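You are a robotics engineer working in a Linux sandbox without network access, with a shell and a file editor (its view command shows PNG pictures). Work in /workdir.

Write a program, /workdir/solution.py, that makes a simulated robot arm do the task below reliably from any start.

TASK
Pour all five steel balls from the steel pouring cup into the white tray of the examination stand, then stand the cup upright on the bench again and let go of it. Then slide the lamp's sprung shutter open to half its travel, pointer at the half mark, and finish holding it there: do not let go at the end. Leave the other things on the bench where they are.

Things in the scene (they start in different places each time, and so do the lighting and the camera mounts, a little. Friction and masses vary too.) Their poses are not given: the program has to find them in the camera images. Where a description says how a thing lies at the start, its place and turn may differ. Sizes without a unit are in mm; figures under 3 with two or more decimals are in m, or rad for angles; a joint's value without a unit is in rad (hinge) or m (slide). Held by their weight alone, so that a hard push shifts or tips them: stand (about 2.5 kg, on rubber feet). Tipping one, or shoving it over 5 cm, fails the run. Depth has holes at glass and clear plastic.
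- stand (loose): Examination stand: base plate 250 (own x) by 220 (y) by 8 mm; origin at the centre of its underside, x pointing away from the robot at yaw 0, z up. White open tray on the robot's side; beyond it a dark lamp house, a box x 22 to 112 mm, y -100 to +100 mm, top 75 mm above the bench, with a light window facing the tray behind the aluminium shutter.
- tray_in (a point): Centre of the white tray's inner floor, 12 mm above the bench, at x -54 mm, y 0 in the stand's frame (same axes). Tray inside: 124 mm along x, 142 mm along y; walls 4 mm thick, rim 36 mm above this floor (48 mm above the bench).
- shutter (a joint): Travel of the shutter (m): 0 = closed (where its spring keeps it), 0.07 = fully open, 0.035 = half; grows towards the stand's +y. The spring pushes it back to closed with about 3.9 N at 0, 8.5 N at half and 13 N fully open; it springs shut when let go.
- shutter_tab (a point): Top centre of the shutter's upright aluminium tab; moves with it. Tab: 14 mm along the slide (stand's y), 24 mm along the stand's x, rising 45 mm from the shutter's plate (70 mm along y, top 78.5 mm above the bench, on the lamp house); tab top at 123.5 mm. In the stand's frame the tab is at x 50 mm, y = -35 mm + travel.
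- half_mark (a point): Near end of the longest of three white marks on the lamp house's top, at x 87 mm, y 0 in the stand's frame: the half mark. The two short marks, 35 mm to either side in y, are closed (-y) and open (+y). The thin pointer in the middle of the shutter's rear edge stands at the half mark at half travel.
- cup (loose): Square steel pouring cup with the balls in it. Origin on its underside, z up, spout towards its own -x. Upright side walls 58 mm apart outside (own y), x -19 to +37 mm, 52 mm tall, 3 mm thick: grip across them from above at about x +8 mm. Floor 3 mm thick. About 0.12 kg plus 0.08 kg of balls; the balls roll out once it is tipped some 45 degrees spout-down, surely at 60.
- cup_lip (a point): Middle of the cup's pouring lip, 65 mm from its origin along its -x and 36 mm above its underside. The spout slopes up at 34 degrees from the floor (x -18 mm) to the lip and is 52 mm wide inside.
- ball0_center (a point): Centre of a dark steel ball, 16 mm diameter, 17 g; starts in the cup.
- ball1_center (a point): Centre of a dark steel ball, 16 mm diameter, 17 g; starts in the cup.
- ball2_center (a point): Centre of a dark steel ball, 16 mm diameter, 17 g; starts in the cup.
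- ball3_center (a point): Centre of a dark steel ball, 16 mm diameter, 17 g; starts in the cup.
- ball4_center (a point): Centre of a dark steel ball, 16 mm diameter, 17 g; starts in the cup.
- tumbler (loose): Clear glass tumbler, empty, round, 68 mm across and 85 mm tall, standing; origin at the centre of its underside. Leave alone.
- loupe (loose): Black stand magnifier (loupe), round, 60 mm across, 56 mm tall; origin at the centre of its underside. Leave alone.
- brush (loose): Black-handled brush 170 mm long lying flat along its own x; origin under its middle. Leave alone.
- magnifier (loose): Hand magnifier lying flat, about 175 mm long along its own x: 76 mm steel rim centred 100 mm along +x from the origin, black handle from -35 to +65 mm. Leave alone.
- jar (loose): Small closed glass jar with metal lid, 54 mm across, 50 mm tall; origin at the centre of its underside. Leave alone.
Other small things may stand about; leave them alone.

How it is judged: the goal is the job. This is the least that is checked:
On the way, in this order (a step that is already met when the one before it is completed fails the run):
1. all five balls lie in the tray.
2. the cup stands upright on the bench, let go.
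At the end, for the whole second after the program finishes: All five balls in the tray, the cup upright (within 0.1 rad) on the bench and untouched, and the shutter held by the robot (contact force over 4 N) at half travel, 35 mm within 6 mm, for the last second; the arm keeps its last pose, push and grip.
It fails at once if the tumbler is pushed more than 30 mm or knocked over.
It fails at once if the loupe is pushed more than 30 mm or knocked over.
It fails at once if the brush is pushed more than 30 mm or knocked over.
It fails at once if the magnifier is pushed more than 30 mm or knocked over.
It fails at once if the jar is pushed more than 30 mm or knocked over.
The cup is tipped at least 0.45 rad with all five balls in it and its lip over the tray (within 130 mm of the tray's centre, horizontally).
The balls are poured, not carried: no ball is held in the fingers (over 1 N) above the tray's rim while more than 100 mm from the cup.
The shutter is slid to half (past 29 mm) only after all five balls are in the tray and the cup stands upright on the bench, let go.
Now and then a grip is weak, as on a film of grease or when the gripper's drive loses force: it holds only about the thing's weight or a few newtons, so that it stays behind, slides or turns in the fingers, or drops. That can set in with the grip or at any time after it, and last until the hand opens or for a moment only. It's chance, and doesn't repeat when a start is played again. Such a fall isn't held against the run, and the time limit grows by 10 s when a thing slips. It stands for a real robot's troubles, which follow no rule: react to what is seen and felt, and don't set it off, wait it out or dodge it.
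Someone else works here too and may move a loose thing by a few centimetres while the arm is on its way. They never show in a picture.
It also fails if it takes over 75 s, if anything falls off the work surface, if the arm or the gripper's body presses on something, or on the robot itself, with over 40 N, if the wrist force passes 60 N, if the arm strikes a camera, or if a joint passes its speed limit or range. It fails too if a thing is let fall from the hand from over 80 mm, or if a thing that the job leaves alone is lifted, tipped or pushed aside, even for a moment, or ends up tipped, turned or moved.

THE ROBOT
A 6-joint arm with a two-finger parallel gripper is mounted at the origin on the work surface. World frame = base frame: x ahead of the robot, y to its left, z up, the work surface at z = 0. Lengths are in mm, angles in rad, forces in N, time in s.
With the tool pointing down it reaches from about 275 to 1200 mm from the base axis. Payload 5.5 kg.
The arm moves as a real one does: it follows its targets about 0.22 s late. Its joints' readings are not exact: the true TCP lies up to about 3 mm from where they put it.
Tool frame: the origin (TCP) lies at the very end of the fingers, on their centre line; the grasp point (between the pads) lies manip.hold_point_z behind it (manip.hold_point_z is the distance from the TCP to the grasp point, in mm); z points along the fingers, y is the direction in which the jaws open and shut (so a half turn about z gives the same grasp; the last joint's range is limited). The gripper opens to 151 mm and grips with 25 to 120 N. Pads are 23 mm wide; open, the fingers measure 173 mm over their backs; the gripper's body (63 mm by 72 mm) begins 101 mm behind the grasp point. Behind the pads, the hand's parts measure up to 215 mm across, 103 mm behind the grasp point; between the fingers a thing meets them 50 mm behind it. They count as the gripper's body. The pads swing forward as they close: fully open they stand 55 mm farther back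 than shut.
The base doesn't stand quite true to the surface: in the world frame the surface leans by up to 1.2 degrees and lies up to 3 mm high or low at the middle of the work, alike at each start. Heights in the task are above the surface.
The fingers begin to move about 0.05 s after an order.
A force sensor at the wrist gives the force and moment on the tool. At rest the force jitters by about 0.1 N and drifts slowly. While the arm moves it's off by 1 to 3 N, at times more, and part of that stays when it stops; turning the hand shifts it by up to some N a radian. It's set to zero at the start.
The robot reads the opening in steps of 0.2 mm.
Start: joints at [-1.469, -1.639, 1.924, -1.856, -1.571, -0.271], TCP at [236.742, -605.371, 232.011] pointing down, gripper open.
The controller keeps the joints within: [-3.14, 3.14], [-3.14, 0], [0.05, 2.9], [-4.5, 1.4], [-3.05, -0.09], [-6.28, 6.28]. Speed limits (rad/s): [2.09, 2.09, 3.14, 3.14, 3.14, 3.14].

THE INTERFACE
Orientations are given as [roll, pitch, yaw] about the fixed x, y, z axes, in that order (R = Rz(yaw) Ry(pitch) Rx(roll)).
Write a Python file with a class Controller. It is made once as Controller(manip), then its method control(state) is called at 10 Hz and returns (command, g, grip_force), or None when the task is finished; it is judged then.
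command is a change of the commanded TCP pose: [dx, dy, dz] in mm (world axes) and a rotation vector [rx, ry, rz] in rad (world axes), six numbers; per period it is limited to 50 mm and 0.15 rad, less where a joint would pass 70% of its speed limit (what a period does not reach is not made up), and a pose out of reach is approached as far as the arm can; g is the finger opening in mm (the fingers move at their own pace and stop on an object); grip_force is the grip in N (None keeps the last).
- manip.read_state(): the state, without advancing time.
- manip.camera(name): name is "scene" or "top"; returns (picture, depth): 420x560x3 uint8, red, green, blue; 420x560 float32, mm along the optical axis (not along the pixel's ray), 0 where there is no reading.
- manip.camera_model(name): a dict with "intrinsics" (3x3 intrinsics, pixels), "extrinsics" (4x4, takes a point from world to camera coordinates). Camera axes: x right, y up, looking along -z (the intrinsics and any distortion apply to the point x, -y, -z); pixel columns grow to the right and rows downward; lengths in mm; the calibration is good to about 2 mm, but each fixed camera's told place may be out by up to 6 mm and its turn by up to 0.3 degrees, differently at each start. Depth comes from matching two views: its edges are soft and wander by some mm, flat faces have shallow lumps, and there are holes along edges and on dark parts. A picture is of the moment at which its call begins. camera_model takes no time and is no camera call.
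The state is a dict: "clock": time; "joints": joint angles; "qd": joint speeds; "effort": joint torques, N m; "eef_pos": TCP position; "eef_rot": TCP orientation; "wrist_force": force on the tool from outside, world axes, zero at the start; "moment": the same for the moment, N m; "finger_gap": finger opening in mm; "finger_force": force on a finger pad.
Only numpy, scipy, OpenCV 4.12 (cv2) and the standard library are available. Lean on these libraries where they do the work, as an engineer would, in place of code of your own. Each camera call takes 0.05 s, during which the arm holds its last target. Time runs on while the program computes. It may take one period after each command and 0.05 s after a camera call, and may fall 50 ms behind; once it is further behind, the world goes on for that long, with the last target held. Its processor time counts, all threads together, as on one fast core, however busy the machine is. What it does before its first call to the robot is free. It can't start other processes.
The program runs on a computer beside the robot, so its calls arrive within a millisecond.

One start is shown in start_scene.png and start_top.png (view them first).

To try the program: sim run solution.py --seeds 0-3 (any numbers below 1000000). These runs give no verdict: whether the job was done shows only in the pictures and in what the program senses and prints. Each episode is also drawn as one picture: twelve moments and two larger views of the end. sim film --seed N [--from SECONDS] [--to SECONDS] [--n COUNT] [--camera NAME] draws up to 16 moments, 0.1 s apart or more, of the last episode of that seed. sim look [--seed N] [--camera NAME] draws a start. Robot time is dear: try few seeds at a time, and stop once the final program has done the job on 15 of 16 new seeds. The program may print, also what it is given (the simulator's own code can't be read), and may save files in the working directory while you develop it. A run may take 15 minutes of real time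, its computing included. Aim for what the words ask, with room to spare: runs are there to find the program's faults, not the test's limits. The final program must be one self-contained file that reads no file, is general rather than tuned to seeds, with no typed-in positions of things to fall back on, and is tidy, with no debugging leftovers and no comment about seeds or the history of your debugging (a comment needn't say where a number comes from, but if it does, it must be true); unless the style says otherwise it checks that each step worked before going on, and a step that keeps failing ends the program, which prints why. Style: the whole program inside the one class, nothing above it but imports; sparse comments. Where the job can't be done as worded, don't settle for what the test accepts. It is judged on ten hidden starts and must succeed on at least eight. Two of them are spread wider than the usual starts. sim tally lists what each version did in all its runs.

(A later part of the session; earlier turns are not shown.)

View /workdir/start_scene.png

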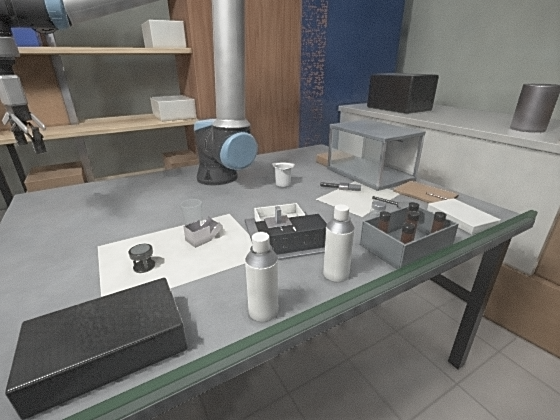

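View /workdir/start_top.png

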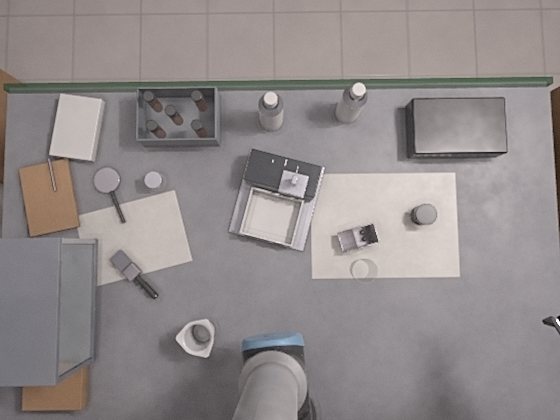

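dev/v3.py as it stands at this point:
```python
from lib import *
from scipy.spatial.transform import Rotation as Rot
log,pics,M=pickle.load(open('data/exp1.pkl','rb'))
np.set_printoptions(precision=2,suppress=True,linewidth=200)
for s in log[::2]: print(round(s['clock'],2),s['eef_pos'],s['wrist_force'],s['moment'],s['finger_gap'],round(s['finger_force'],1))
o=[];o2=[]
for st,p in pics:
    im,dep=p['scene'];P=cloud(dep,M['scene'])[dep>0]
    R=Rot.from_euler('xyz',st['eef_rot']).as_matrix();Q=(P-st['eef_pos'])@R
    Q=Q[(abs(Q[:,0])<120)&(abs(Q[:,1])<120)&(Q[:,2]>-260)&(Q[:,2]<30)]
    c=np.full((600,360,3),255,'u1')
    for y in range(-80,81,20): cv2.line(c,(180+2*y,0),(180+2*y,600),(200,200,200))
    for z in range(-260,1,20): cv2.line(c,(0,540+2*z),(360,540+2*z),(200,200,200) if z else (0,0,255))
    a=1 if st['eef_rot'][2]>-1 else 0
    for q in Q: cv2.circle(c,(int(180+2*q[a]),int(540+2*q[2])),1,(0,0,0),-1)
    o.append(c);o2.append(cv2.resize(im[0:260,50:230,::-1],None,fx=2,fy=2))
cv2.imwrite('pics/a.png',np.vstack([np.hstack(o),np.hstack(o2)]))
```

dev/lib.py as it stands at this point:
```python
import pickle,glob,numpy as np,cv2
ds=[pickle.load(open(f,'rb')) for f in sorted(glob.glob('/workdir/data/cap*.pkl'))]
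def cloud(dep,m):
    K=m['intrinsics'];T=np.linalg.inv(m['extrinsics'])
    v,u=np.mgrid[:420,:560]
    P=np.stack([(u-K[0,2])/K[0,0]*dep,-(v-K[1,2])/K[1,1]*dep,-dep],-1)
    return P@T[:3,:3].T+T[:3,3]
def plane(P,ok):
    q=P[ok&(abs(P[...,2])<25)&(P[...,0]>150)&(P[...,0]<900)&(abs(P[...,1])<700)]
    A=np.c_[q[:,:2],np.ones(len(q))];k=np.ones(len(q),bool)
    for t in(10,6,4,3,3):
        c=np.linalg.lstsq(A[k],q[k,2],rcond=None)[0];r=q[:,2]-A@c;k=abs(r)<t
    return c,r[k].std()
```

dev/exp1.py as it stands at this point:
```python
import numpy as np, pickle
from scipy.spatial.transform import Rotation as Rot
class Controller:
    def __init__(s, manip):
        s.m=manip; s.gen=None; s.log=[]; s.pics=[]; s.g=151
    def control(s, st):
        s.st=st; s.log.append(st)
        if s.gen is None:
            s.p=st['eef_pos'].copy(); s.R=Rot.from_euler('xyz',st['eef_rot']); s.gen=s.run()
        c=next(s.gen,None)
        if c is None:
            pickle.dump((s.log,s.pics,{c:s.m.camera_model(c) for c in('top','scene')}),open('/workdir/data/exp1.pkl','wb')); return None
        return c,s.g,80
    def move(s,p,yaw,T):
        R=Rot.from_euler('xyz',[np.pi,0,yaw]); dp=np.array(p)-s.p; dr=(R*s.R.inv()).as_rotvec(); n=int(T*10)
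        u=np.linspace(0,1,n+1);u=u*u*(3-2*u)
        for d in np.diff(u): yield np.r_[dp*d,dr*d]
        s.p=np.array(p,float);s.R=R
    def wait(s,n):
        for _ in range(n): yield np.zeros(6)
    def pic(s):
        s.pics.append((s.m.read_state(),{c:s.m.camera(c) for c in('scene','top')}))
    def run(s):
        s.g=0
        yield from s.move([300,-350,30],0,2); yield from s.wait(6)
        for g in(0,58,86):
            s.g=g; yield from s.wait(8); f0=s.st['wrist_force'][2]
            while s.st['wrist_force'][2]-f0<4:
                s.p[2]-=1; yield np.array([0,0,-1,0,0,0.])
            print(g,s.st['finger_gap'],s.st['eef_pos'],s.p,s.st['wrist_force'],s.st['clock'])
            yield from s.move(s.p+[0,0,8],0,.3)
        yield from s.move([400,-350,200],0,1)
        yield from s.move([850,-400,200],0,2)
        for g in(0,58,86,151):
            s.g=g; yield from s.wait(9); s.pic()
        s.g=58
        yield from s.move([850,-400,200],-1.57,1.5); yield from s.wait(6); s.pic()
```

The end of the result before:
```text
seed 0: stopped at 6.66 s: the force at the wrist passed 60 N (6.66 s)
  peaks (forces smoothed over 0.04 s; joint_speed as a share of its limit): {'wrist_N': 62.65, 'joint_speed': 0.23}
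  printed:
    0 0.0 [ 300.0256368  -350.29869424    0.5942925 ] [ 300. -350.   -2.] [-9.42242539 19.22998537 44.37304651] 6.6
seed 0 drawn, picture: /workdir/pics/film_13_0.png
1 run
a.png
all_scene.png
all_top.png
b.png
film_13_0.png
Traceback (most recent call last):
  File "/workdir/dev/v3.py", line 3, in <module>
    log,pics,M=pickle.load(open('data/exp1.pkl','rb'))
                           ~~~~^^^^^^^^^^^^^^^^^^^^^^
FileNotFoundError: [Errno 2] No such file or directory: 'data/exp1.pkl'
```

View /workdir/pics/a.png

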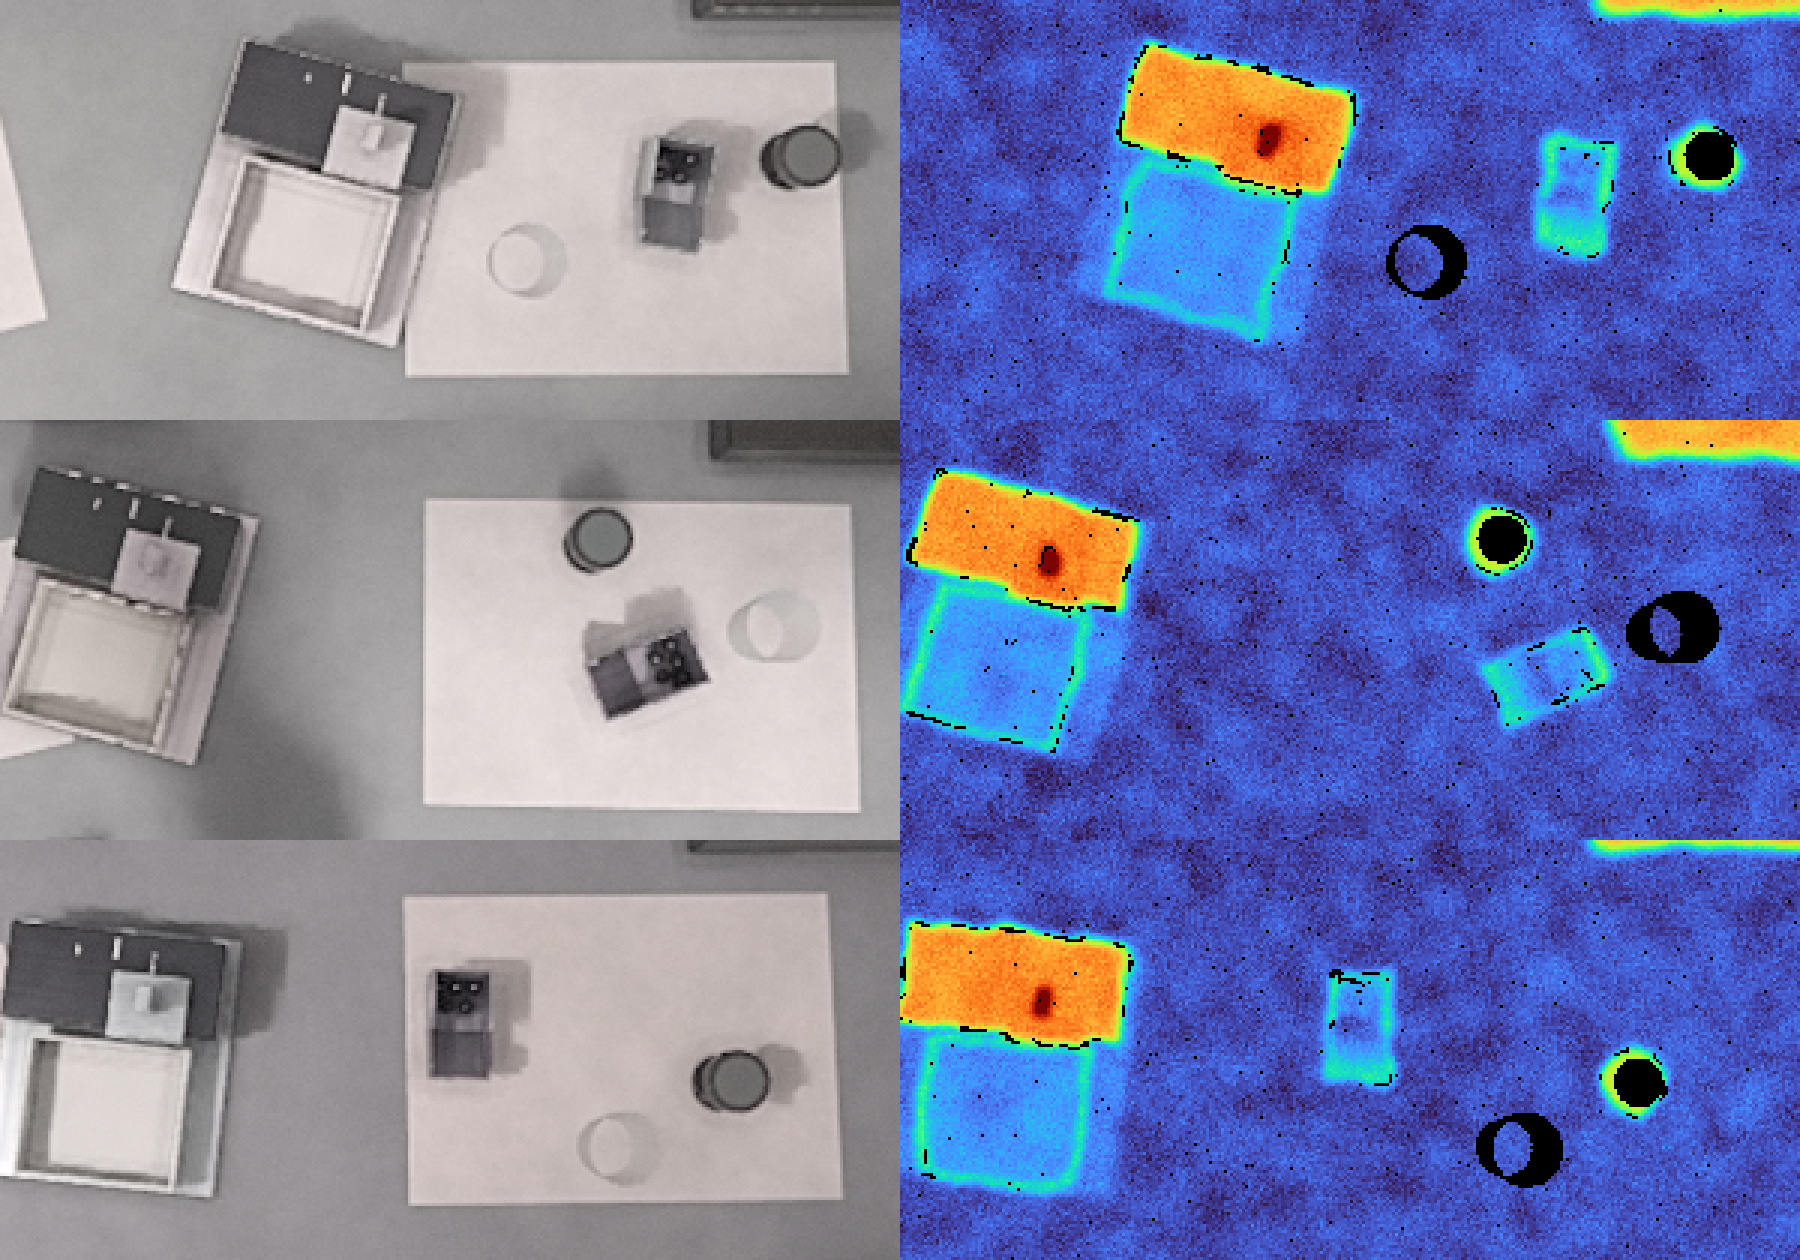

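```bash
cd /workdir; python3 - <<'E'
s=open('dev/exp1.py').read()
a=s.index("        yield from s.move([300,-350,30]");b=s.index("        yield from s.move([400")
s=s[:a]+'''        yield from s.move([300,-350,4],0,2); yield from s.wait(8)
        f0=s.st['wrist_force'][2]
        while s.st['wrist_force'][2]-f0<2:
            s.p[2]-=.25; yield np.array([0,0,-.25,0,0,0.])
        print(s.st['finger_gap'],s.st['eef_pos'],s.p,s.st['wrist_force'],s.st['clock'])
        yield from s.move(s.p+[0,0,2],0,.1); yield from s.wait(6)
'''+s[b:]
open('dev/exp1.py','w').write(s)
E
sim run dev/exp1.py --seeds 0; sed -i 's/log\[::2\]/log[:60]+log[60::3]/' dev/v3.py; python3 dev/v3.py
```

View /workdir/pics/a.png

```text
seed 0: ran (15.5 s)
  peaks (forces smoothed over 0.04 s; joint_speed as a share of its limit): {'wrist_N': 9.74, 'joint_speed': 0.47}
  printed:
    0.0 [ 300.01142962 -350.02938978    0.81218778] [ 3.0e+02 -3.5e+02  2.5e-01] [-1.22673157  0.71008303  3.45312213] 4.3
seed 0 drawn, picture: /workdir/pics/film_14_0.png
1 run
0.0 [ 236.74 -605.36  232.  ] [0. 0. 0.] [-0. -0.  0.] 150.72 0.0
0.1 [ 236.79 -605.33  231.98] [-0.09 -0.19  0.17] [-0.02  0.   -0.01] 146.30400000000003 0.0
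0.2 [ 236.96 -604.56  231.28] [-0.53 -0.06  0.28] [-0.06  0.02  0.01] 134.4 0.0
0.3 [ 237.61 -601.99  228.96] [-0.46 -0.5   0.77] [-0.09  0.03  0.01] 118.65599999999999 0.0
0.4 [ 238.9  -596.79  224.26] [-0.76 -0.51  0.83] [-0.09  0.02 -0.02] 100.032 0.0
0.5 [ 240.9  -589.01  217.31] [-0.28 -0.51  0.59] [-0.1   0.02 -0.  ] 80.64 0.0
0.6 [ 243.53 -578.63  208.  ] [-0.91 -0.61  0.29] [-0.08  0.02  0.  ] 64.512 0.0
0.7 [ 246.76 -565.96  196.64] [-1.03 -0.49  0.31] [-0.06  0.02  0.01] 48.576 0.0
0.8 [ 250.46 -551.34  183.51] [-0.81 -0.12 -0.4 ] [-0.05  0.01  0.  ] 32.448 0.0
0.9 [ 254.57 -535.15  169.  ] [-0.92 -0.88 -0.12] [-0.04  0.02  0.  ] 16.512 0.0
1.0 [ 258.95 -517.75  153.38] [-0.21  0.02 -0.47] [-0.03  0.01  0.01] 0.9600000000000001 0.0
1.1 [ 263.55 -499.51  137.04] [-0.32 -0.14 -0.21] [-0.01  0.02 -0.  ] 0.0 0.0
1.2 [ 268.25 -480.81  120.28] [ 0.37  0.79 -0.34] [0.   0.02 0.02] 0.0 0.0
1.3 [ 272.93 -462.04  103.47] [-1.64 -0.17 -0.31] [ 0.02  0.03 -0.  ] 0.0 0.0
1.4 [ 277.52 -443.59   86.95] [-0.51  1.29 -0.57] [0.02 0.   0.01] 0.0 0.0
1.5 [ 281.9  -425.82   71.09] [-0.2   0.99 -0.21] [0.06 0.   0.  ] 0.0 0.0
1.6 [ 285.99 -409.12   56.2 ] [-0.49  0.92  0.11] [0.03 0.01 0.01] -0.0 0.0
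1.7 [ 289.69 -393.87   42.64] [-0.58  0.25 -0.41] [0.05 0.01 0.01] -0.0 0.0
1.8 [ 292.89 -380.47   30.77] [-1.14  0.62 -0.63] [0.08 0.02 0.01] -0.0 0.0
1.9 [ 295.52 -369.32   20.92] [-0.22  0.07 -0.4 ] [0.08 0.01 0.01] -0.0 0.0
2.0 [ 297.49 -360.75   13.4 ] [-0.57  0.21 -0.42] [0.09 0.   0.02] -0.0 0.0
2.1 [ 298.79 -355.22    8.58] [-0.77  0.25 -0.19] [ 0.08 -0.    0.02] 0.0 0.0
2.2 [ 299.44 -352.23    5.98] [-1.09 -0.08 -0.16] [0.06 0.02 0.  ] 0.0 0.0
2.3 [ 299.75 -350.93    4.84] [-0.89  0.16  0.03] [ 0.02  0.02 -0.  ] 0.0 0.0
2.4 [ 299.91 -350.4     4.36] [-0.79 -0.16 -0.26] [0.01 0.04 0.01] -0.0 0.0
2.5 [ 299.96 -350.16    4.15] [-0.83 -0.31 -0.08] [-0.    0.03  0.01] 0.0 0.0
2.6 [ 299.99 -350.08    4.07] [-0.75 -0.34 -0.07] [-0.01  0.02  0.01] 0.0 0.0
2.7 [ 300.   -350.03    4.03] [-0.67 -0.23 -0.14] [-0.    0.02  0.  ] 0.0 0.0
2.8 [ 300.01 -350.02    4.02] [-0.63 -0.32 -0.11] [-0.01  0.04 -0.  ] 0.0 0.0
2.9 [ 300.01 -350.02    4.01] [-0.62 -0.36 -0.06] [-0.    0.04  0.01] 0.0 0.0
3.0 [ 300.01 -350.02    3.91] [-0.71 -0.52 -0.04] [-0.    0.02  0.01] 0.0 0.0
3.1 [ 300.   -350.01    3.74] [-0.52 -0.15 -0.07] [-0.02  0.01  0.01] 0.0 0.0
3.2 [ 300.01 -350.01    3.53] [-0.68 -0.42 -0.08] [-0.    0.01  0.01] 0.0 0.0
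3.3 [ 300.   -350.      3.28] [-0.63 -0.34 -0.08] [-0.    0.02 -0.  ] 0.0 0.0
3.4 [ 300.   -350.      3.04] [-0.75 -0.38  0.04] [-0.01  0.03 -0.01] 0.0 0.0
3.5 [ 300.01 -350.01    2.8 ] [-0.73 -0.15 -0.01] [-0.    0.04  0.01] 0.0 0.0
3.6 [ 300.   -350.01    2.55] [-0.94 -0.19 -0.12] [0.   0.05 0.  ] 0.0 0.0
3.7 [ 300.01 -350.      2.29] [-0.83 -0.27 -0.04] [0.01 0.02 0.  ] -0.0 0.0
3.8 [ 300.01 -350.01    2.05] [-0.76 -0.32 -0.05] [-0.02  0.02  0.  ] 0.0 0.0
3.9 [ 300.   -350.01    1.79] [-0.75 -0.41 -0.15] [-0.01  0.03  0.  ] -0.0 0.0
4.0 [ 300.01 -350.      1.54] [-1.01 -0.13 -0.05] [ 0.01  0.02 -0.  ] 0.0 0.0
4.1 [ 300.01 -350.01    1.3 ] [-0.81 -0.28 -0.  ] [-0.    0.02  0.01] 0.0 0.0
4.2 [ 300.   -350.01    1.05] [-0.73 -0.22  0.1 ] [-0.    0.03 -0.01] 0.0 0.0
4.3 [ 300.01 -350.03    0.81] [-1.23  0.71  3.45] [ 0.36  0.27 -0.  ] 0.0 1.7
4.4 [ 300.01 -350.1     0.8 ] [-2.47  3.71  8.09] [1.55 0.72 0.  ] 0.0 4.1
4.5 [ 299.99 -349.96    1.13] [-0.64 -0.22 -0.09] [ 0.    0.03 -0.  ] 0.0 0.0
4.6 [ 300.02 -350.01    1.7 ] [-0.62 -0.18  0.04] [0.01 0.02 0.01] 0.0 0.0
4.7 [ 300.01 -350.02    2.01] [-0.88 -0.2   0.07] [0.   0.03 0.01] 0.0 0.0
4.8 [ 300.01 -350.01    2.15] [-0.77 -0.24 -0.09] [-0.01  0.02 -0.01] 0.0 0.0
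4.9 [ 300.   -350.01    2.21] [-0.76 -0.21 -0.07] [-0.01  0.03  0.01] 0.0 0.0
5.0 [ 300.   -350.01    2.24] [-0.85 -0.22 -0.02] [-0.    0.04 -0.  ] 0.0 0.0
5.1 [ 300.07 -349.91    2.4 ] [-1.25 -0.17 -0.69] [0.   0.06 0.  ] -0.0 0.0
5.2 [ 301.23 -349.81    4.67] [-1.32 -0.7  -1.43] [-0.    0.13  0.  ] 0.0 0.0
5.3 [ 305.01 -349.8    12.02] [-0.98 -0.47 -1.73] [0.03 0.15 0.01] 0.0 0.0
5.4 [ 312.15 -350.12   25.86] [-1.99  0.39 -2.29] [-0.01  0.12  0.01] -0.0 0.0
5.5 [ 322.42 -350.66   45.75] [-1.99 -0.85 -0.78] [-0.   0.1  0. ] 0.0 0.0
5.6 [ 335.   -351.25   70.23] [-1.17 -0.01 -0.05] [-0.    0.07 -0.  ] 0.0 0.0
5.7 [ 348.83 -351.65   97.32] [-0.69 -0.68  0.56] [0.   0.02 0.  ] 0.0 0.0
5.8 [ 362.74 -351.79  124.78] [ 0.04 -0.58  0.73] [-0.01 -0.    0.01] 0.0 0.0
5.9 [ 375.54 -351.7   150.3 ] [-0.32 -1.58  1.69] [-0.01 -0.04  0.01] 0.0 0.0
6.0 [ 386.07 -351.41  171.44] [0.74 0.22 1.87] [-0.02 -0.08  0.01] 0.0 0.0
6.3 [ 404.91 -351.04  197.39] [-2.06 -0.62  0.39] [0.02 0.15 0.01] 0.0 0.0
6.6 [ 447.12 -355.87  200.28] [-2.   -0.62 -0.28] [ 0.02  0.16 -0.  ] -0.0 0.0
6.9 [ 523.7  -365.11  201.09] [-1.75 -0.23  1.41] [-0.    0.12  0.01] 0.0 0.0
7.2 [ 619.63 -376.11  201.41] [-1.35 -0.32  0.33] [0.01 0.04 0.01] -0.0 0.0
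7.5 [ 716.78 -386.67  201.23] [-0.68 -0.02  0.2 ] [-0.01 -0.05  0.  ] 0.0 0.0
7.8 [ 796.58 -394.92  200.67] [0.19 0.24 0.13] [-0.02 -0.1   0.  ] -0.0 0.0
8.1 [ 840.72 -399.19  200.05] [ 0.17 -0.21  0.23] [-0.02 -0.12 -0.  ] 0.0 0.0
8.4 [ 849.26 -399.94  199.97] [-0.81 -0.36  0.15] [-0.01  0.02  0.01] 0.0 0.0
8.7 [ 849.95 -400.    200.01] [-0.76 -0.26 -0.01] [-0.01  0.04  0.01] 0.0 0.0
9.1 [ 850.01 -400.    200.  ] [-0.85 -0.14  0.02] [-0.01  0.03  0.  ] 6.336 0.0
9.4 [ 850.   -399.99  200.01] [-0.78 -0.26  0.12] [0.   0.05 0.01] 54.336000000000006 0.0
9.7 [ 850.   -400.01  200.01] [-0.87 -0.3   0.08] [-0.    0.04  0.01] 57.984 0.0
10.1 [ 850.01 -400.    200.  ] [-0.92 -0.31  0.19] [0.   0.05 0.01] 64.32000000000001 0.0
10.4 [ 850.01 -400.    200.01] [-0.84 -0.26  0.02] [-0.01  0.04  0.01] 86.016 0.0
10.7 [ 850.01 -400.    200.  ] [-0.76 -0.25  0.01] [ 0.    0.03 -0.  ] 86.016 0.0
11.1 [ 850. -400.  200.] [-0.88 -0.32  0.29] [0.   0.05 0.01] 92.352 0.0
11.4 [ 849.99 -400.02  200.01] [-0.92 -0.31  0.11] [0.   0.05 0.01] 138.624 0.0
11.7 [ 850.   -400.02  200.01] [-0.88 -0.27 -0.05] [0.01 0.03 0.01] 150.72 0.0
12.1 [ 850.02 -400.01  200.04] [-0.84 -0.31 -0.1 ] [-0.    0.04  0.01] 146.30400000000003 0.0
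12.4 [ 850.   -400.01  200.  ] [-1.3   0.08 -0.53] [-0.    0.05  0.02] 100.032 0.0
12.7 [ 849.99 -400.    199.98] [-0.82 -0.8   0.01] [0.   0.04 0.01] 57.984 0.0
13.0 [ 850.   -400.02  200.  ] [-0.19 -0.58  0.15] [ 0.01  0.03 -0.  ] 57.984 0.0
13.3 [ 850.01 -399.99  200.  ] [ 0.53 -0.01 -0.51] [-0.    0.02  0.  ] 57.984 0.0
13.6 [ 850.02 -400.    200.01] [ 0.03  0.05 -0.36] [-0.01  0.02 -0.01] 57.984 0.0
13.9 [ 850.01 -400.01  200.  ] [-0.06  0.04  0.17] [0.02 0.01 0.01] 57.984 0.0
```

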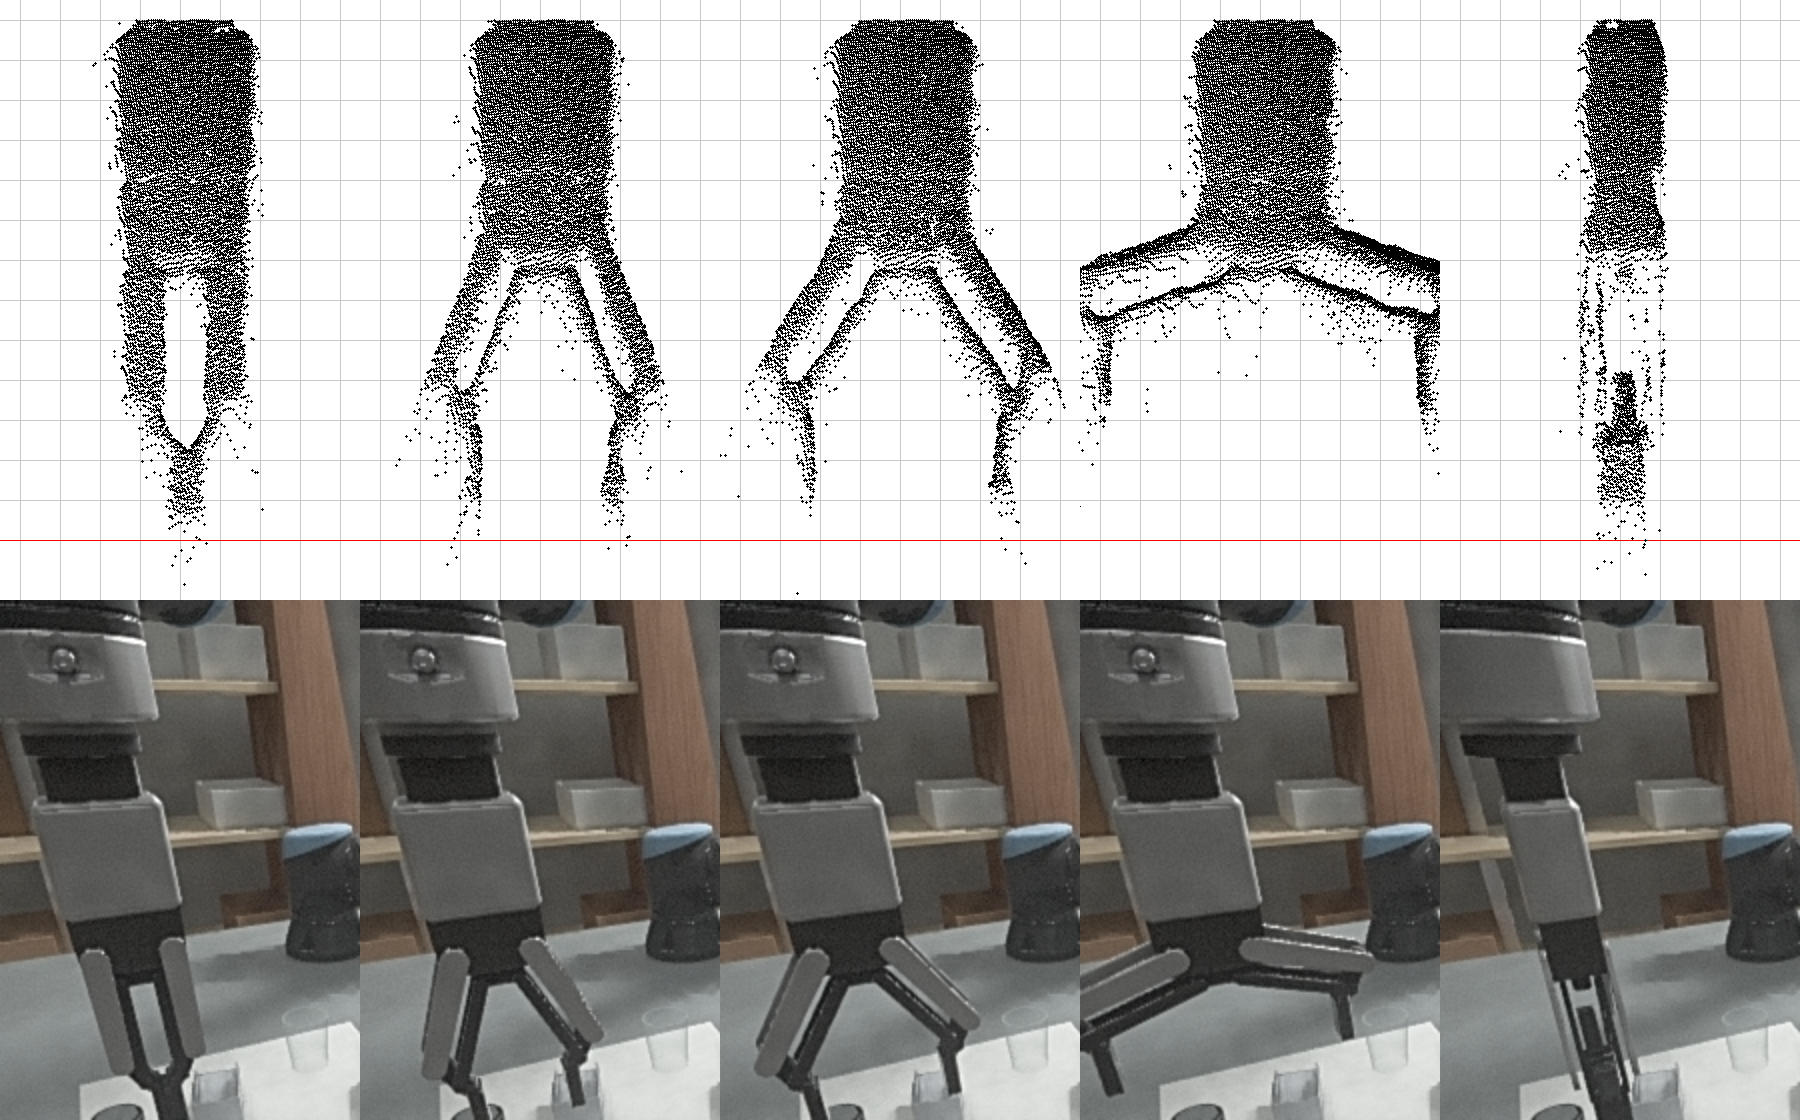

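```bash
cd /workdir; cat > dev/p1.py <<'E'
from lib import *
import time
from scipy.spatial.transform import Rotation as Rot
from scipy import ndimage as ndi
np.set_printoptions(precision=2,suppress=True,linewidth=200)
def pose(p,yaw=0,pitch=0):
    T=np.eye(4);T[:3,:3]=Rot.from_euler('xyz',[0,pitch,yaw]).as_matrix();T[:3,3]=p;return T
def loc(T,P): return (P-T[:3,3])@T[:3,:3]
def bd(P,boxes):
    b=np.array(boxes,float);d=P[:,None]-np.clip(P[:,None],b[:,0::2],b[:,1::2])
    i=(d*d).sum(2).argmin(1);return d[np.arange(len(P)),i]
SP=pose([-18,0,3],0,np.radians(34.5))
def cupd(P):
    a=bd(P,[(-19,37,26,29,0,52),(-19,37,-29,-26,0,52),(34,37,-29,29,0,52),(-19,37,-29,29,0,3),(4,34,-26,26,0,17)])
    b=bd(loc(SP,P),[(-57,0,-29,29,-3,0),(-57,0,26,29,0,26),(-57,0,-29,-26,0,26)])@SP[:3,:3].T
    return np.where(((a*a).sum(1)<(b*b).sum(1))[:,None],a,b)
def standd(P):
    return bd(P,[(-125,125,-110,110,7,8),(-120,12,-75,75,11,12),(-120,-116,-75,75,8,48),(8,12,-75,75,8,48),(-120,12,-75,-71,8,48),(-120,12,71,75,8,48),
     (22,112,-100,100,74,75),(22,23,-100,100,8,75),(111,112,-100,100,8,75),(22,112,-100,-99,8,75),(22,112,99,100,8,75),(16,84,-70,0,75,78.5),(38,62,-42,-28,78,123.5)])
def icp(f,P,T,dofs,scales=(12,8,6,4,4,3,3,3)):
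    for s in scales:
        Q=loc(T,P);d=f(Q);r=np.linalg.norm(d,axis=1);n=d/(r[:,None]+1e-9)
        J=np.c_[n,np.cross(Q,n)/40][:,dofs];w=1/(1+(r/s)**2)**2
        x=np.zeros(6);x[dofs]=np.linalg.solve((J.T*w)@J+np.eye(len(dofs)),(J.T*w)@r)
        D=np.eye(4);D[:3,3]=x[:3];D[:3,:3]=Rot.from_rotvec(x[3:]/40).as_matrix();T=T@D
    r=np.linalg.norm(f(loc(T,P)),axis=1)
    return T,np.exp(-(r/4)**2).sum()
def xyy(T): return np.array([T[0,3],T[1,3],np.degrees(np.arctan2(T[1,0],T[0,0]))])
if __name__=='__main__':
  acc={'top':[],'scene':[]};accs=[]
  for i,d in enumerate(ds):
    C={}
    for c in('top','scene'):
        dep=d[c][0][1];P=cloud(dep,d[c+'_m']);pl,s=plane(P,dep>0)
        P[...,2]-=P[...,:2]@pl[:2]+pl[2];P[dep==0]=0;C[c]=P
    P=C['top'];m=(P[...,2]>13)&(P[...,0]>200)
    lab,n=ndi.label(cv2.morphologyEx(m.astype('u1'),cv2.MORPH_CLOSE,np.ones((3,3))))
    for k in range(1,n+1):
        q=P[(lab==k)&m]
        if len(q)<200: continue
        c,wh,a=cv2.minAreaRect(q[:,:2].astype('f4'));L,W=max(wh),min(wh);a=np.radians(a)
        if 85<L<125 and 48<W<82 and q[:,2].max()<65:
            out={}
            for cam in C:
                Q=C[cam].reshape(-1,3);Q=Q[(np.hypot(*(Q[:,:2]-c).T)<75)&(Q[:,2]>10)&(Q[:,2]<65)]
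                t=time.time()
                r=sorted([icp(cupd,Q,pose([*c,0],a+j*np.pi/2)@pose([14,0,0]),[0,1,5]) for j in range(4)],key=lambda x:-x[1])
                out[cam]=xyy(r[0][0]);print(i,'cup',cam,out[cam],len(Q),np.array([x[1] for x in r]).round(),round(time.time()-t,3),round(L),round(W))
                acc[cam].append(loc(r[0][0],Q))
            print('    diff',out['top']-out['scene'])
        if 200<L<270 and 170<W<240:
            out={}
            Q=q[::6];r=sorted([icp(standd,Q,pose([*c,0],a+j*np.pi/2),[0,1,5]) for j in range(4)],key=lambda x:-x[1])
            if r[0][1]<.5*len(Q): continue
            for cam in C:
                Q=C[cam].reshape(-1,3);l=loc(r[0][0],Q);Q=Q[(abs(l[:,0])<140)&(abs(l[:,1])<125)&(Q[:,2]>17)&(Q[:,2]<130)]
                T,s=icp(standd,Q,r[0][0],[0,1,5]);out[cam]=xyy(T);print(i,'stand',cam,out[cam],len(Q),round(s))
                if cam=='top':accs.append(loc(T,Q))
            print('    diff',out['top']-out['scene'])
  ims=[]
  for c in acc:
    Q=np.vstack(acc[c]);row=[]
    for sel,a,b in((abs(Q[:,1])>22,0,2),(abs(Q[:,1])<18,0,2),(Q[:,2]>25,0,1)):
        im=np.full((500,600,3),255,'u1')
        for v in range(-80,81,10):
            cv2.line(im,(340+4*v,0),(340+4*v,500),(200,200,200) if v else (0,0,255));cv2.line(im,(0,300-4*v),(600,300-4*v),(200,200,200) if v else (0,0,255))
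        for q in Q[sel]: cv2.circle(im,(int(340+4*q[a]),int(300-4*q[b])),1,(0,0,0),-1)
        row.append(im)
    ims.append(np.hstack(row))
  cv2.imwrite('pics/a.png',np.vstack(ims))
E
OMP_NUM_THREADS=1 python3 dev/p1.py
```

View /workdir/pics/a.png

```text
0 stand top [558.14  -3.45 -16.03] 3613 2582
0 stand scene [555.14  -8.61 -15.1 ] 2260 1916
    diff [ 3.    5.16 -0.93]
0 cup top [ 569.36 -338.94   -6.93] 857 [564. 498. 258. 254.] 0.018 118 75
0 cup scene [ 563.01 -342.61  -10.52] 654 [535. 307. 101.  86.] 0.013 118 75
    diff [6.35 3.68 3.59]
1 stand top [556.62 213.   -13.57] 3427 2473
1 stand scene [557.26 208.2  -13.3 ] 1535 1153
    diff [-0.64  4.8  -0.27]
1 cup top [ 505.17 -312.04  -67.36] 744 [520. 458. 264. 261.] 0.015 120 69
1 cup scene [ 512.15 -310.75  -64.91] 735 [549. 440. 249. 173.] 0.015 120 69
    diff [-6.98 -1.29 -2.45]
2 stand top [483.34  96.14 -13.85] 3467 2402
2 stand scene [479.1   96.98 -13.52] 1939 1605
    diff [ 4.25 -0.84 -0.32]
2 cup top [ 548.23 -330.83 -157.98] 712 [478. 429. 225. 219.] 0.015 114 79
2 cup scene [ 545.16 -329.51 -153.39] 638 [521. 436. 202. 192.] 0.013 114 79
    diff [ 3.07 -1.32 -4.6 ]
3 stand top [511.01  46.07  14.06] 3451 2565
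3 stand scene [517.02  34.37  14.24] 2203 1816
    diff [-6.01 11.71 -0.17]
3 cup top [ 514.56 -144.17   -2.19] 628 [482. 423. 223. 220.] 0.013 107 69
3 cup scene [ 520.65 -157.36   -4.73] 516 [388. 249. 104.  89.] 0.011 107 69
    diff [-6.1  13.19  2.54]
4 stand top [603.49 117.5    2.93] 3390 2531
4 stand scene [605.32 120.24   2.76] 1692 1314
    diff [-1.82 -2.74  0.17]
4 cup top [ 520.38 -474.63 -143.83] 785 [540. 504. 257. 244.] 0.016 110 79
4 cup scene [ 521.77 -473.1  -141.43] 821 [668. 568. 259. 254.] 0.016 110 79
    diff [-1.39 -1.53 -2.4 ]
5 stand top [471.48  18.84  -4.51] 3396 2457
5 stand scene [476.48  19.7   -4.12] 2111 1702
    diff [-5.   -0.85 -0.4 ]
5 cup top [ 500.01 -319.72  100.6 ] 653 [457. 394. 265. 253.] 0.014 113 70
5 cup scene [ 508.47 -320.66  100.66] 770 [553. 522. 242. 234.] 0.015 113 70
    diff [-8.46  0.94 -0.06]
6 stand top [561.62  84.    -8.83] 3416 2576
6 stand scene [563.19  87.87  -9.09] 2085 1763
    diff [-1.57 -3.87  0.25]
6 cup top [ 429.73 -337.79  -19.01] 831 [577. 537. 288. 269.] 0.017 112 76
6 cup scene [ 429.95 -332.53  -19.31] 554 [421. 262. 225. 151.] 0.013 112 76
    diff [-0.22 -5.27  0.3 ]
7 stand top [586.65 148.13   9.48] 3457 2603
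7 stand scene [592.39 147.72   9.17] 1558 1192
    diff [-5.73  0.41  0.31]
7 cup top [ 499.13 -240.54 -152.99] 704 [519. 464. 249. 233.] 0.014 114 76
7 cup scene [ 503.87 -238.58 -155.22] 536 [404. 359. 192. 190.] 0.011 114 76
    diff [-4.74 -1.95  2.23]
8 stand top [524.83 194.92  -6.63] 3678 2680
8 stand scene [524.54 191.79  -6.69] 1588 1249
    diff [0.29 3.13 0.07]
8 cup top [ 561.07 -137.16   -2.73] 674 [522. 450. 254. 244.] 0.015 115 72
8 cup scene [ 564.54 -140.41   -3.24] 555 [433. 265. 113.  87.] 0.012 115 72
    diff [-3.47  3.25  0.52]
9 stand top [495.38 -46.82   8.29] 3514 2458
9 stand scene [487.48 -49.99   9.07] 2172 1820
    diff [ 7.9   3.17 -0.78]
10 stand top [558.76  63.87 -11.69] 3316 2368
10 stand scene [561.43  65.14 -11.28] 2321 1957
    diff [-2.67 -1.27 -0.41]
10 cup top [ 613.3 -283.5  -58.7] 617 [436. 376. 223. 219.] 0.013 119 67
10 cup scene [ 613.91 -277.85  -57.08] 890 [699. 555. 319. 293.] 0.017 119 67
    diff [-0.62 -5.65 -1.62]
11 stand top [425.63 176.36 -14.36] 3564 2443
11 stand scene [430.66 170.16 -14.42] 1704 1372
    diff [-5.03  6.2   0.06]
11 cup top [ 445.35 -506.68 -152.41] 851 [575. 530. 229. 224.] 0.019 117 78
11 cup scene [ 454.83 -509.68 -151.54] 710 [579. 458. 298. 267.] 0.015 117 78
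    diff [-9.49  3.01 -0.87]
```

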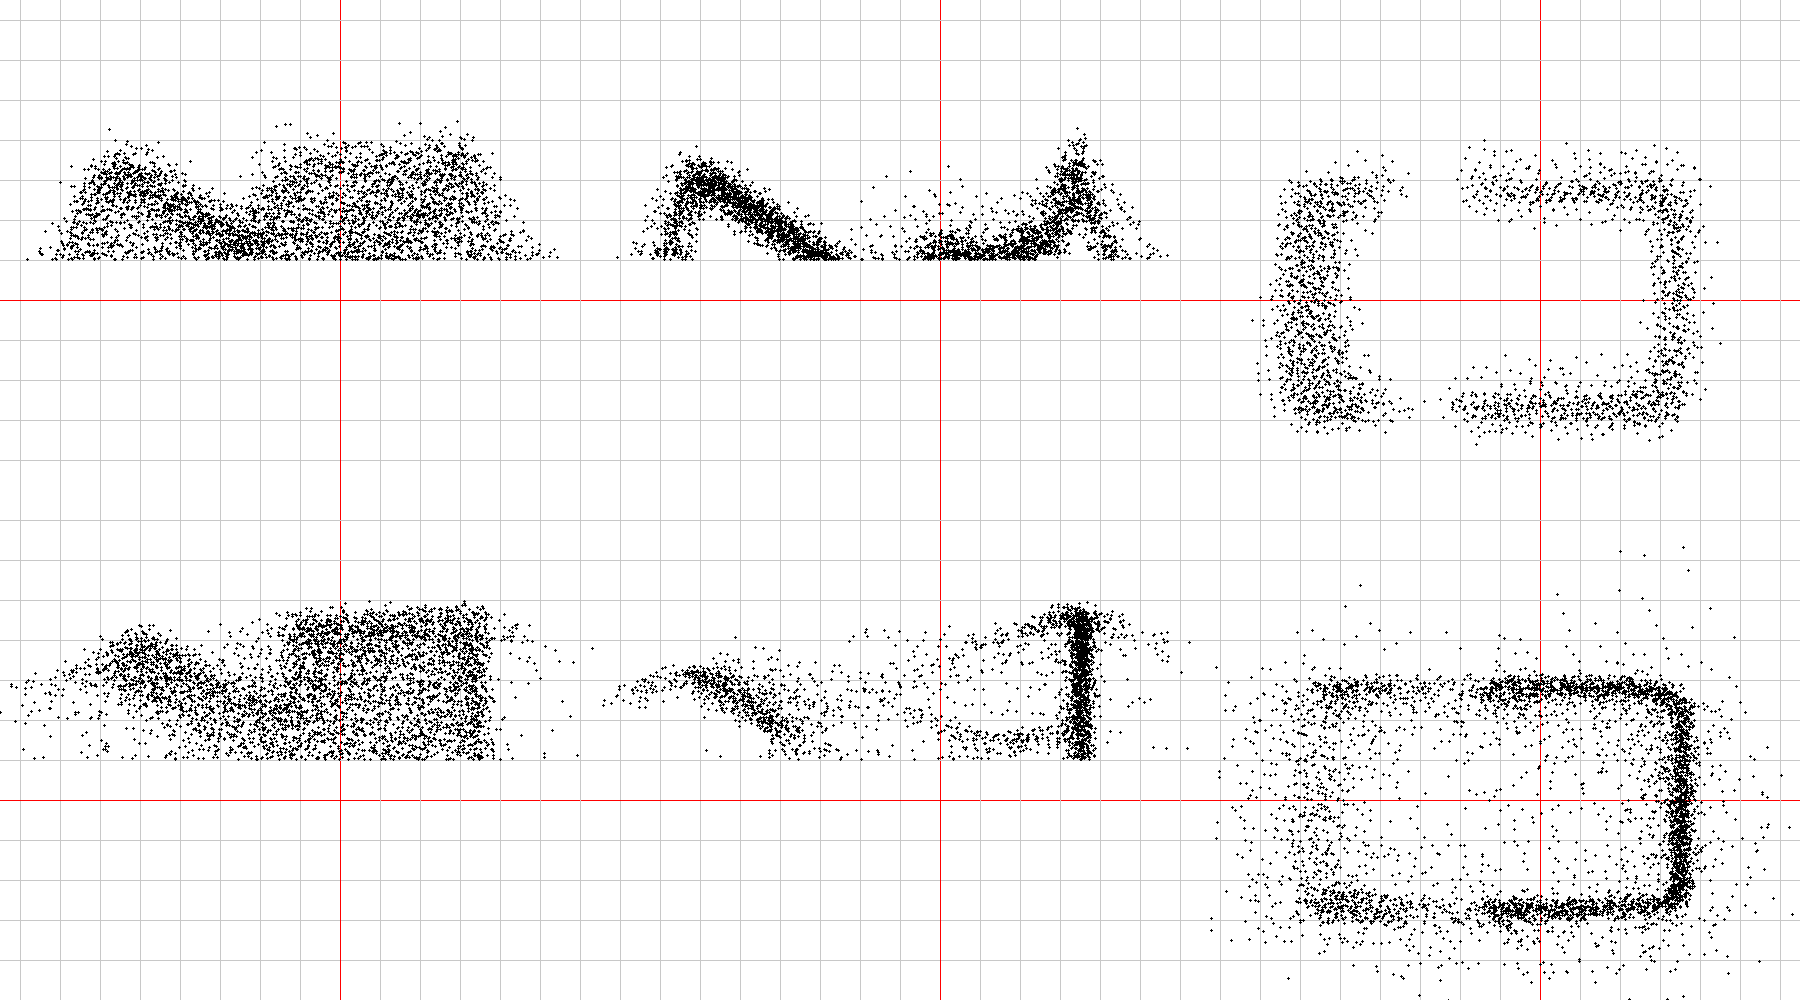

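```bash
cd /workdir; cat > dev/p2.py <<'E'
from p1 import *
import sys
SG=float(sys.argv[1]);SH=float(sys.argv[2])
CUP=[(np.eye(4),[(-19,37,26,29,0,52),(-19,37,-29,-26,0,52),(34,37,-29,29,0,52),(-19,37,-29,29,0,3),(6,34,-22,22,0,12)]),(SP,[(-57,0,-29,29,-3,0),(-57,0,26,29,0,SH),(-57,0,-29,-26,0,SH)])]
def cast(o,rays,parts,T):
    out=np.full(rays.shape[:2],np.inf,'f4')
    for S,boxes in parts:
        A=T@S;oo=loc(A,o);inv=np.moveaxis(1/(rays@A[:3,:3]+1e-9),2,0).astype('f4')
        b=(np.array(boxes).reshape(-1,3,2)-oo[:,None]).astype('f4')
        t0=b[:,:,0,None,None]*inv;t1=b[:,:,1,None,None]*inv
        n=np.minimum(t0,t1).max(1);f=np.maximum(t0,t1).min(1)
        out=np.minimum(out,np.where(n<f,n,np.inf).min(0))
    return out
class V:
    def __init__(s,dep,m,pl,c,rad=85):
        T=np.linalg.inv(m['extrinsics']);o=T[:3,3].copy();rays=cloud(np.ones_like(dep),m)-o
        o[2]-=o[:2]@pl[:2]+pl[2];rays[...,2]-=rays[...,:2]@pl[:2]
        u=np.array([*c,25])-o;u/=np.linalg.norm(u);k=rays@u/np.linalg.norm(rays,axis=2);v,uu=np.unravel_index(k.argmax(),k.shape)
        r=int(rad*m['intrinsics'][0,0]/np.linalg.norm(np.array([*c,25])-o));w=np.s_[v-r:v+r,uu-r:uu+r]
        s.o=o;s.rays=rays[w];s.d=dep[w];s.bg=(-o[2]/s.rays[...,2]).astype('f4');s.ok=s.d>0
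        rng=cv2.dilate(s.d,np.ones((3,3)))-cv2.erode(np.where(s.ok,s.d,1e4).astype('f4'),np.ones((3,3)))
        s.sig=(3+.2*np.maximum(rng,0))[s.ok]
    def res(s,T):
        m=s.bg if T is None else np.minimum(s.bg,cast(s.o,s.rays,CUP,T))
        return (cv2.GaussianBlur(m,(0,0),SG)-s.d)[s.ok]/s.sig
rho=lambda r:(r*r/(4+r*r)).sum()
def step(x):
    D=np.eye(4);D[:3,3]=x[:3];D[:3,:3]=Rot.from_rotvec(x[3:]/40).as_matrix();return D
def gn(v,T,dofs,n=5):
    for _ in range(n):
        r=v.res(T);J=np.array([(v.res(T@step(1.5*e))-v.res(T@step(-1.5*e)))/3 for e in np.eye(6)[dofs]]).T
        w=1/(1+r*r/4)**2;x=np.zeros(6);x[dofs]=-1.5*np.linalg.solve((J.T*w)@J+.1*np.eye(len(dofs)),(J.T*w)@r);T=T@step(x)
    return T
G={0:(566,-341,-8),1:(508,-311,-66),2:(546,-330,-156),3:(517,-150,-3),4:(521,-474,-142),5:(504,-320,100),6:(430,-335,-19),7:(501,-239,-154),8:(562,-139,-3),10:(613,-280,-58),11:(450,-508,-152)}
tot=0;D=[]
for i,g in G.items():
    d=ds[i];out={}
    for c in('top','scene'):
        dep=d[c][0][1];pl,_=plane(cloud(dep,d[c+'_m']),dep>0);T=pose([*g[:2],0],np.radians(g[2]))
        v=V(dep,d[c+'_m'],pl,(T@[-14,0,0,1])[:2]);t=time.time();A=gn(v,T,[0,1,5]);t=time.time()-t;B=gn(v,T@pose([-28,0,0],np.pi),[0,1,5])
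        C=gn(v,A,[0,1,2,4,5]);b=rho(v.res(None));out[c]=xyy(A);tot+=b-rho(v.res(A))
        if len(sys.argv)>3:print(i,c,xyy(A),round(b),round(b-rho(v.res(A))),round(b-rho(v.res(B))),'z,pitch',C[2,3].round(1),np.degrees(C[2,0]).round(1),round(t,3))
    D.append(out['top']-out['scene'])
print(SG,SH,tot,np.array(D)[:,2].std())
if len(sys.argv)>3:print(np.array(D))
E
export OMP_NUM_THREADS=1; for a in "0.8 20" "1.1 20" "1.4 20" "1.8 20" "1.4 14" "1.4 26"; do python3 dev/p2.py $a; done; python3 dev/p2.py 1.2 20 v
```

```text
0.8 20.0 11002.514 1.3853849921287544
1.1 20.0 11669.0205 1.4934698062657654
1.4 20.0 11928.542 1.3569012343473457
1.8 20.0 11594.248 1.5691718732747972
1.4 14.0 11651.622 1.5412997583258294
1.4 26.0 11452.593 1.743882487046137
0 top [ 564.88 -337.68   -8.31] 892 544 386 z,pitch 0.7 -1.8 0.08
0 scene [ 561.24 -342.23   -9.1 ] 867 603 189 z,pitch 0.8 -0.2 0.081
1 top [ 506.17 -310.7   -66.6 ] 795 471 400 z,pitch 1.7 4.2 0.075
1 scene [ 510.98 -310.53  -66.76] 1087 718 336 z,pitch -0.4 0.3 0.069
2 top [ 549.32 -329.45 -156.06] 816 442 315 z,pitch 0.2 3.3 0.074
2 scene [ 543.69 -328.71 -153.5 ] 1017 589 241 z,pitch -0.3 -0.5 0.074
3 top [ 514.7  -144.23   -3.08] 783 357 261 z,pitch -0.3 4.1 0.08
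3 scene [ 520.41 -156.93   -3.04] 1044 469 156 z,pitch -1.2 0.4 0.064
4 top [ 520.54 -473.1  -143.14] 791 458 378 z,pitch -1.8 -0.7 0.069
4 scene [ 520.7  -472.99 -141.98] 1033 721 307 z,pitch 0.7 -0.4 0.074
5 top [ 501.64 -319.72  100.73] 797 408 316 z,pitch -1.2 2.3 0.074
5 scene [ 507.29 -319.84  102.1 ] 1006 731 341 z,pitch -0.5 0.2 0.069
6 top [ 428.52 -336.71  -20.31] 873 558 422 z,pitch 0.1 1.3 0.075
6 scene [ 427.98 -333.27  -21.12] 780 520 194 z,pitch 0.2 -0.4 0.064
7 top [ 498.8  -238.93 -152.39] 805 435 340 z,pitch -1.3 0.9 0.081
7 scene [ 504.69 -237.46 -155.75] 744 473 163 z,pitch -1.4 -1.0 0.069
8 top [ 559.61 -136.02   -2.44] 773 424 316 z,pitch -1.2 0.4 0.08
8 scene [ 563.13 -139.72   -0.85] 974 496 174 z,pitch 1.0 0.9 0.068
10 top [ 611.66 -280.82  -58.6 ] 744 411 324 z,pitch -0.1 -4.1 0.074
10 scene [ 612.33 -277.19  -57.93] 1215 829 410 z,pitch -0.1 -0.8 0.085
11 top [ 447.1  -505.21 -151.99] 865 529 386 z,pitch -0.7 -0.3 0.071
11 scene [ 453.64 -509.87 -151.74] 894 621 208 z,pitch 0.1 0.7 0.064
1.2 20.0 11805.512 1.5012148658182998
[[ 3.64  4.54  0.79]
 [-4.81 -0.17  0.16]
 [ 5.63 -0.74 -2.56]
 [-5.7  12.7  -0.04]
 [-0.16 -0.11 -1.16]
 [-5.65  0.12 -1.37]
 [ 0.54 -3.44  0.81]
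 [-5.89 -1.47  3.35]
 [-3.52  3.7  -1.59]
 [-0.67 -3.63 -0.67]
 [-6.54  4.66 -0.25]]
```

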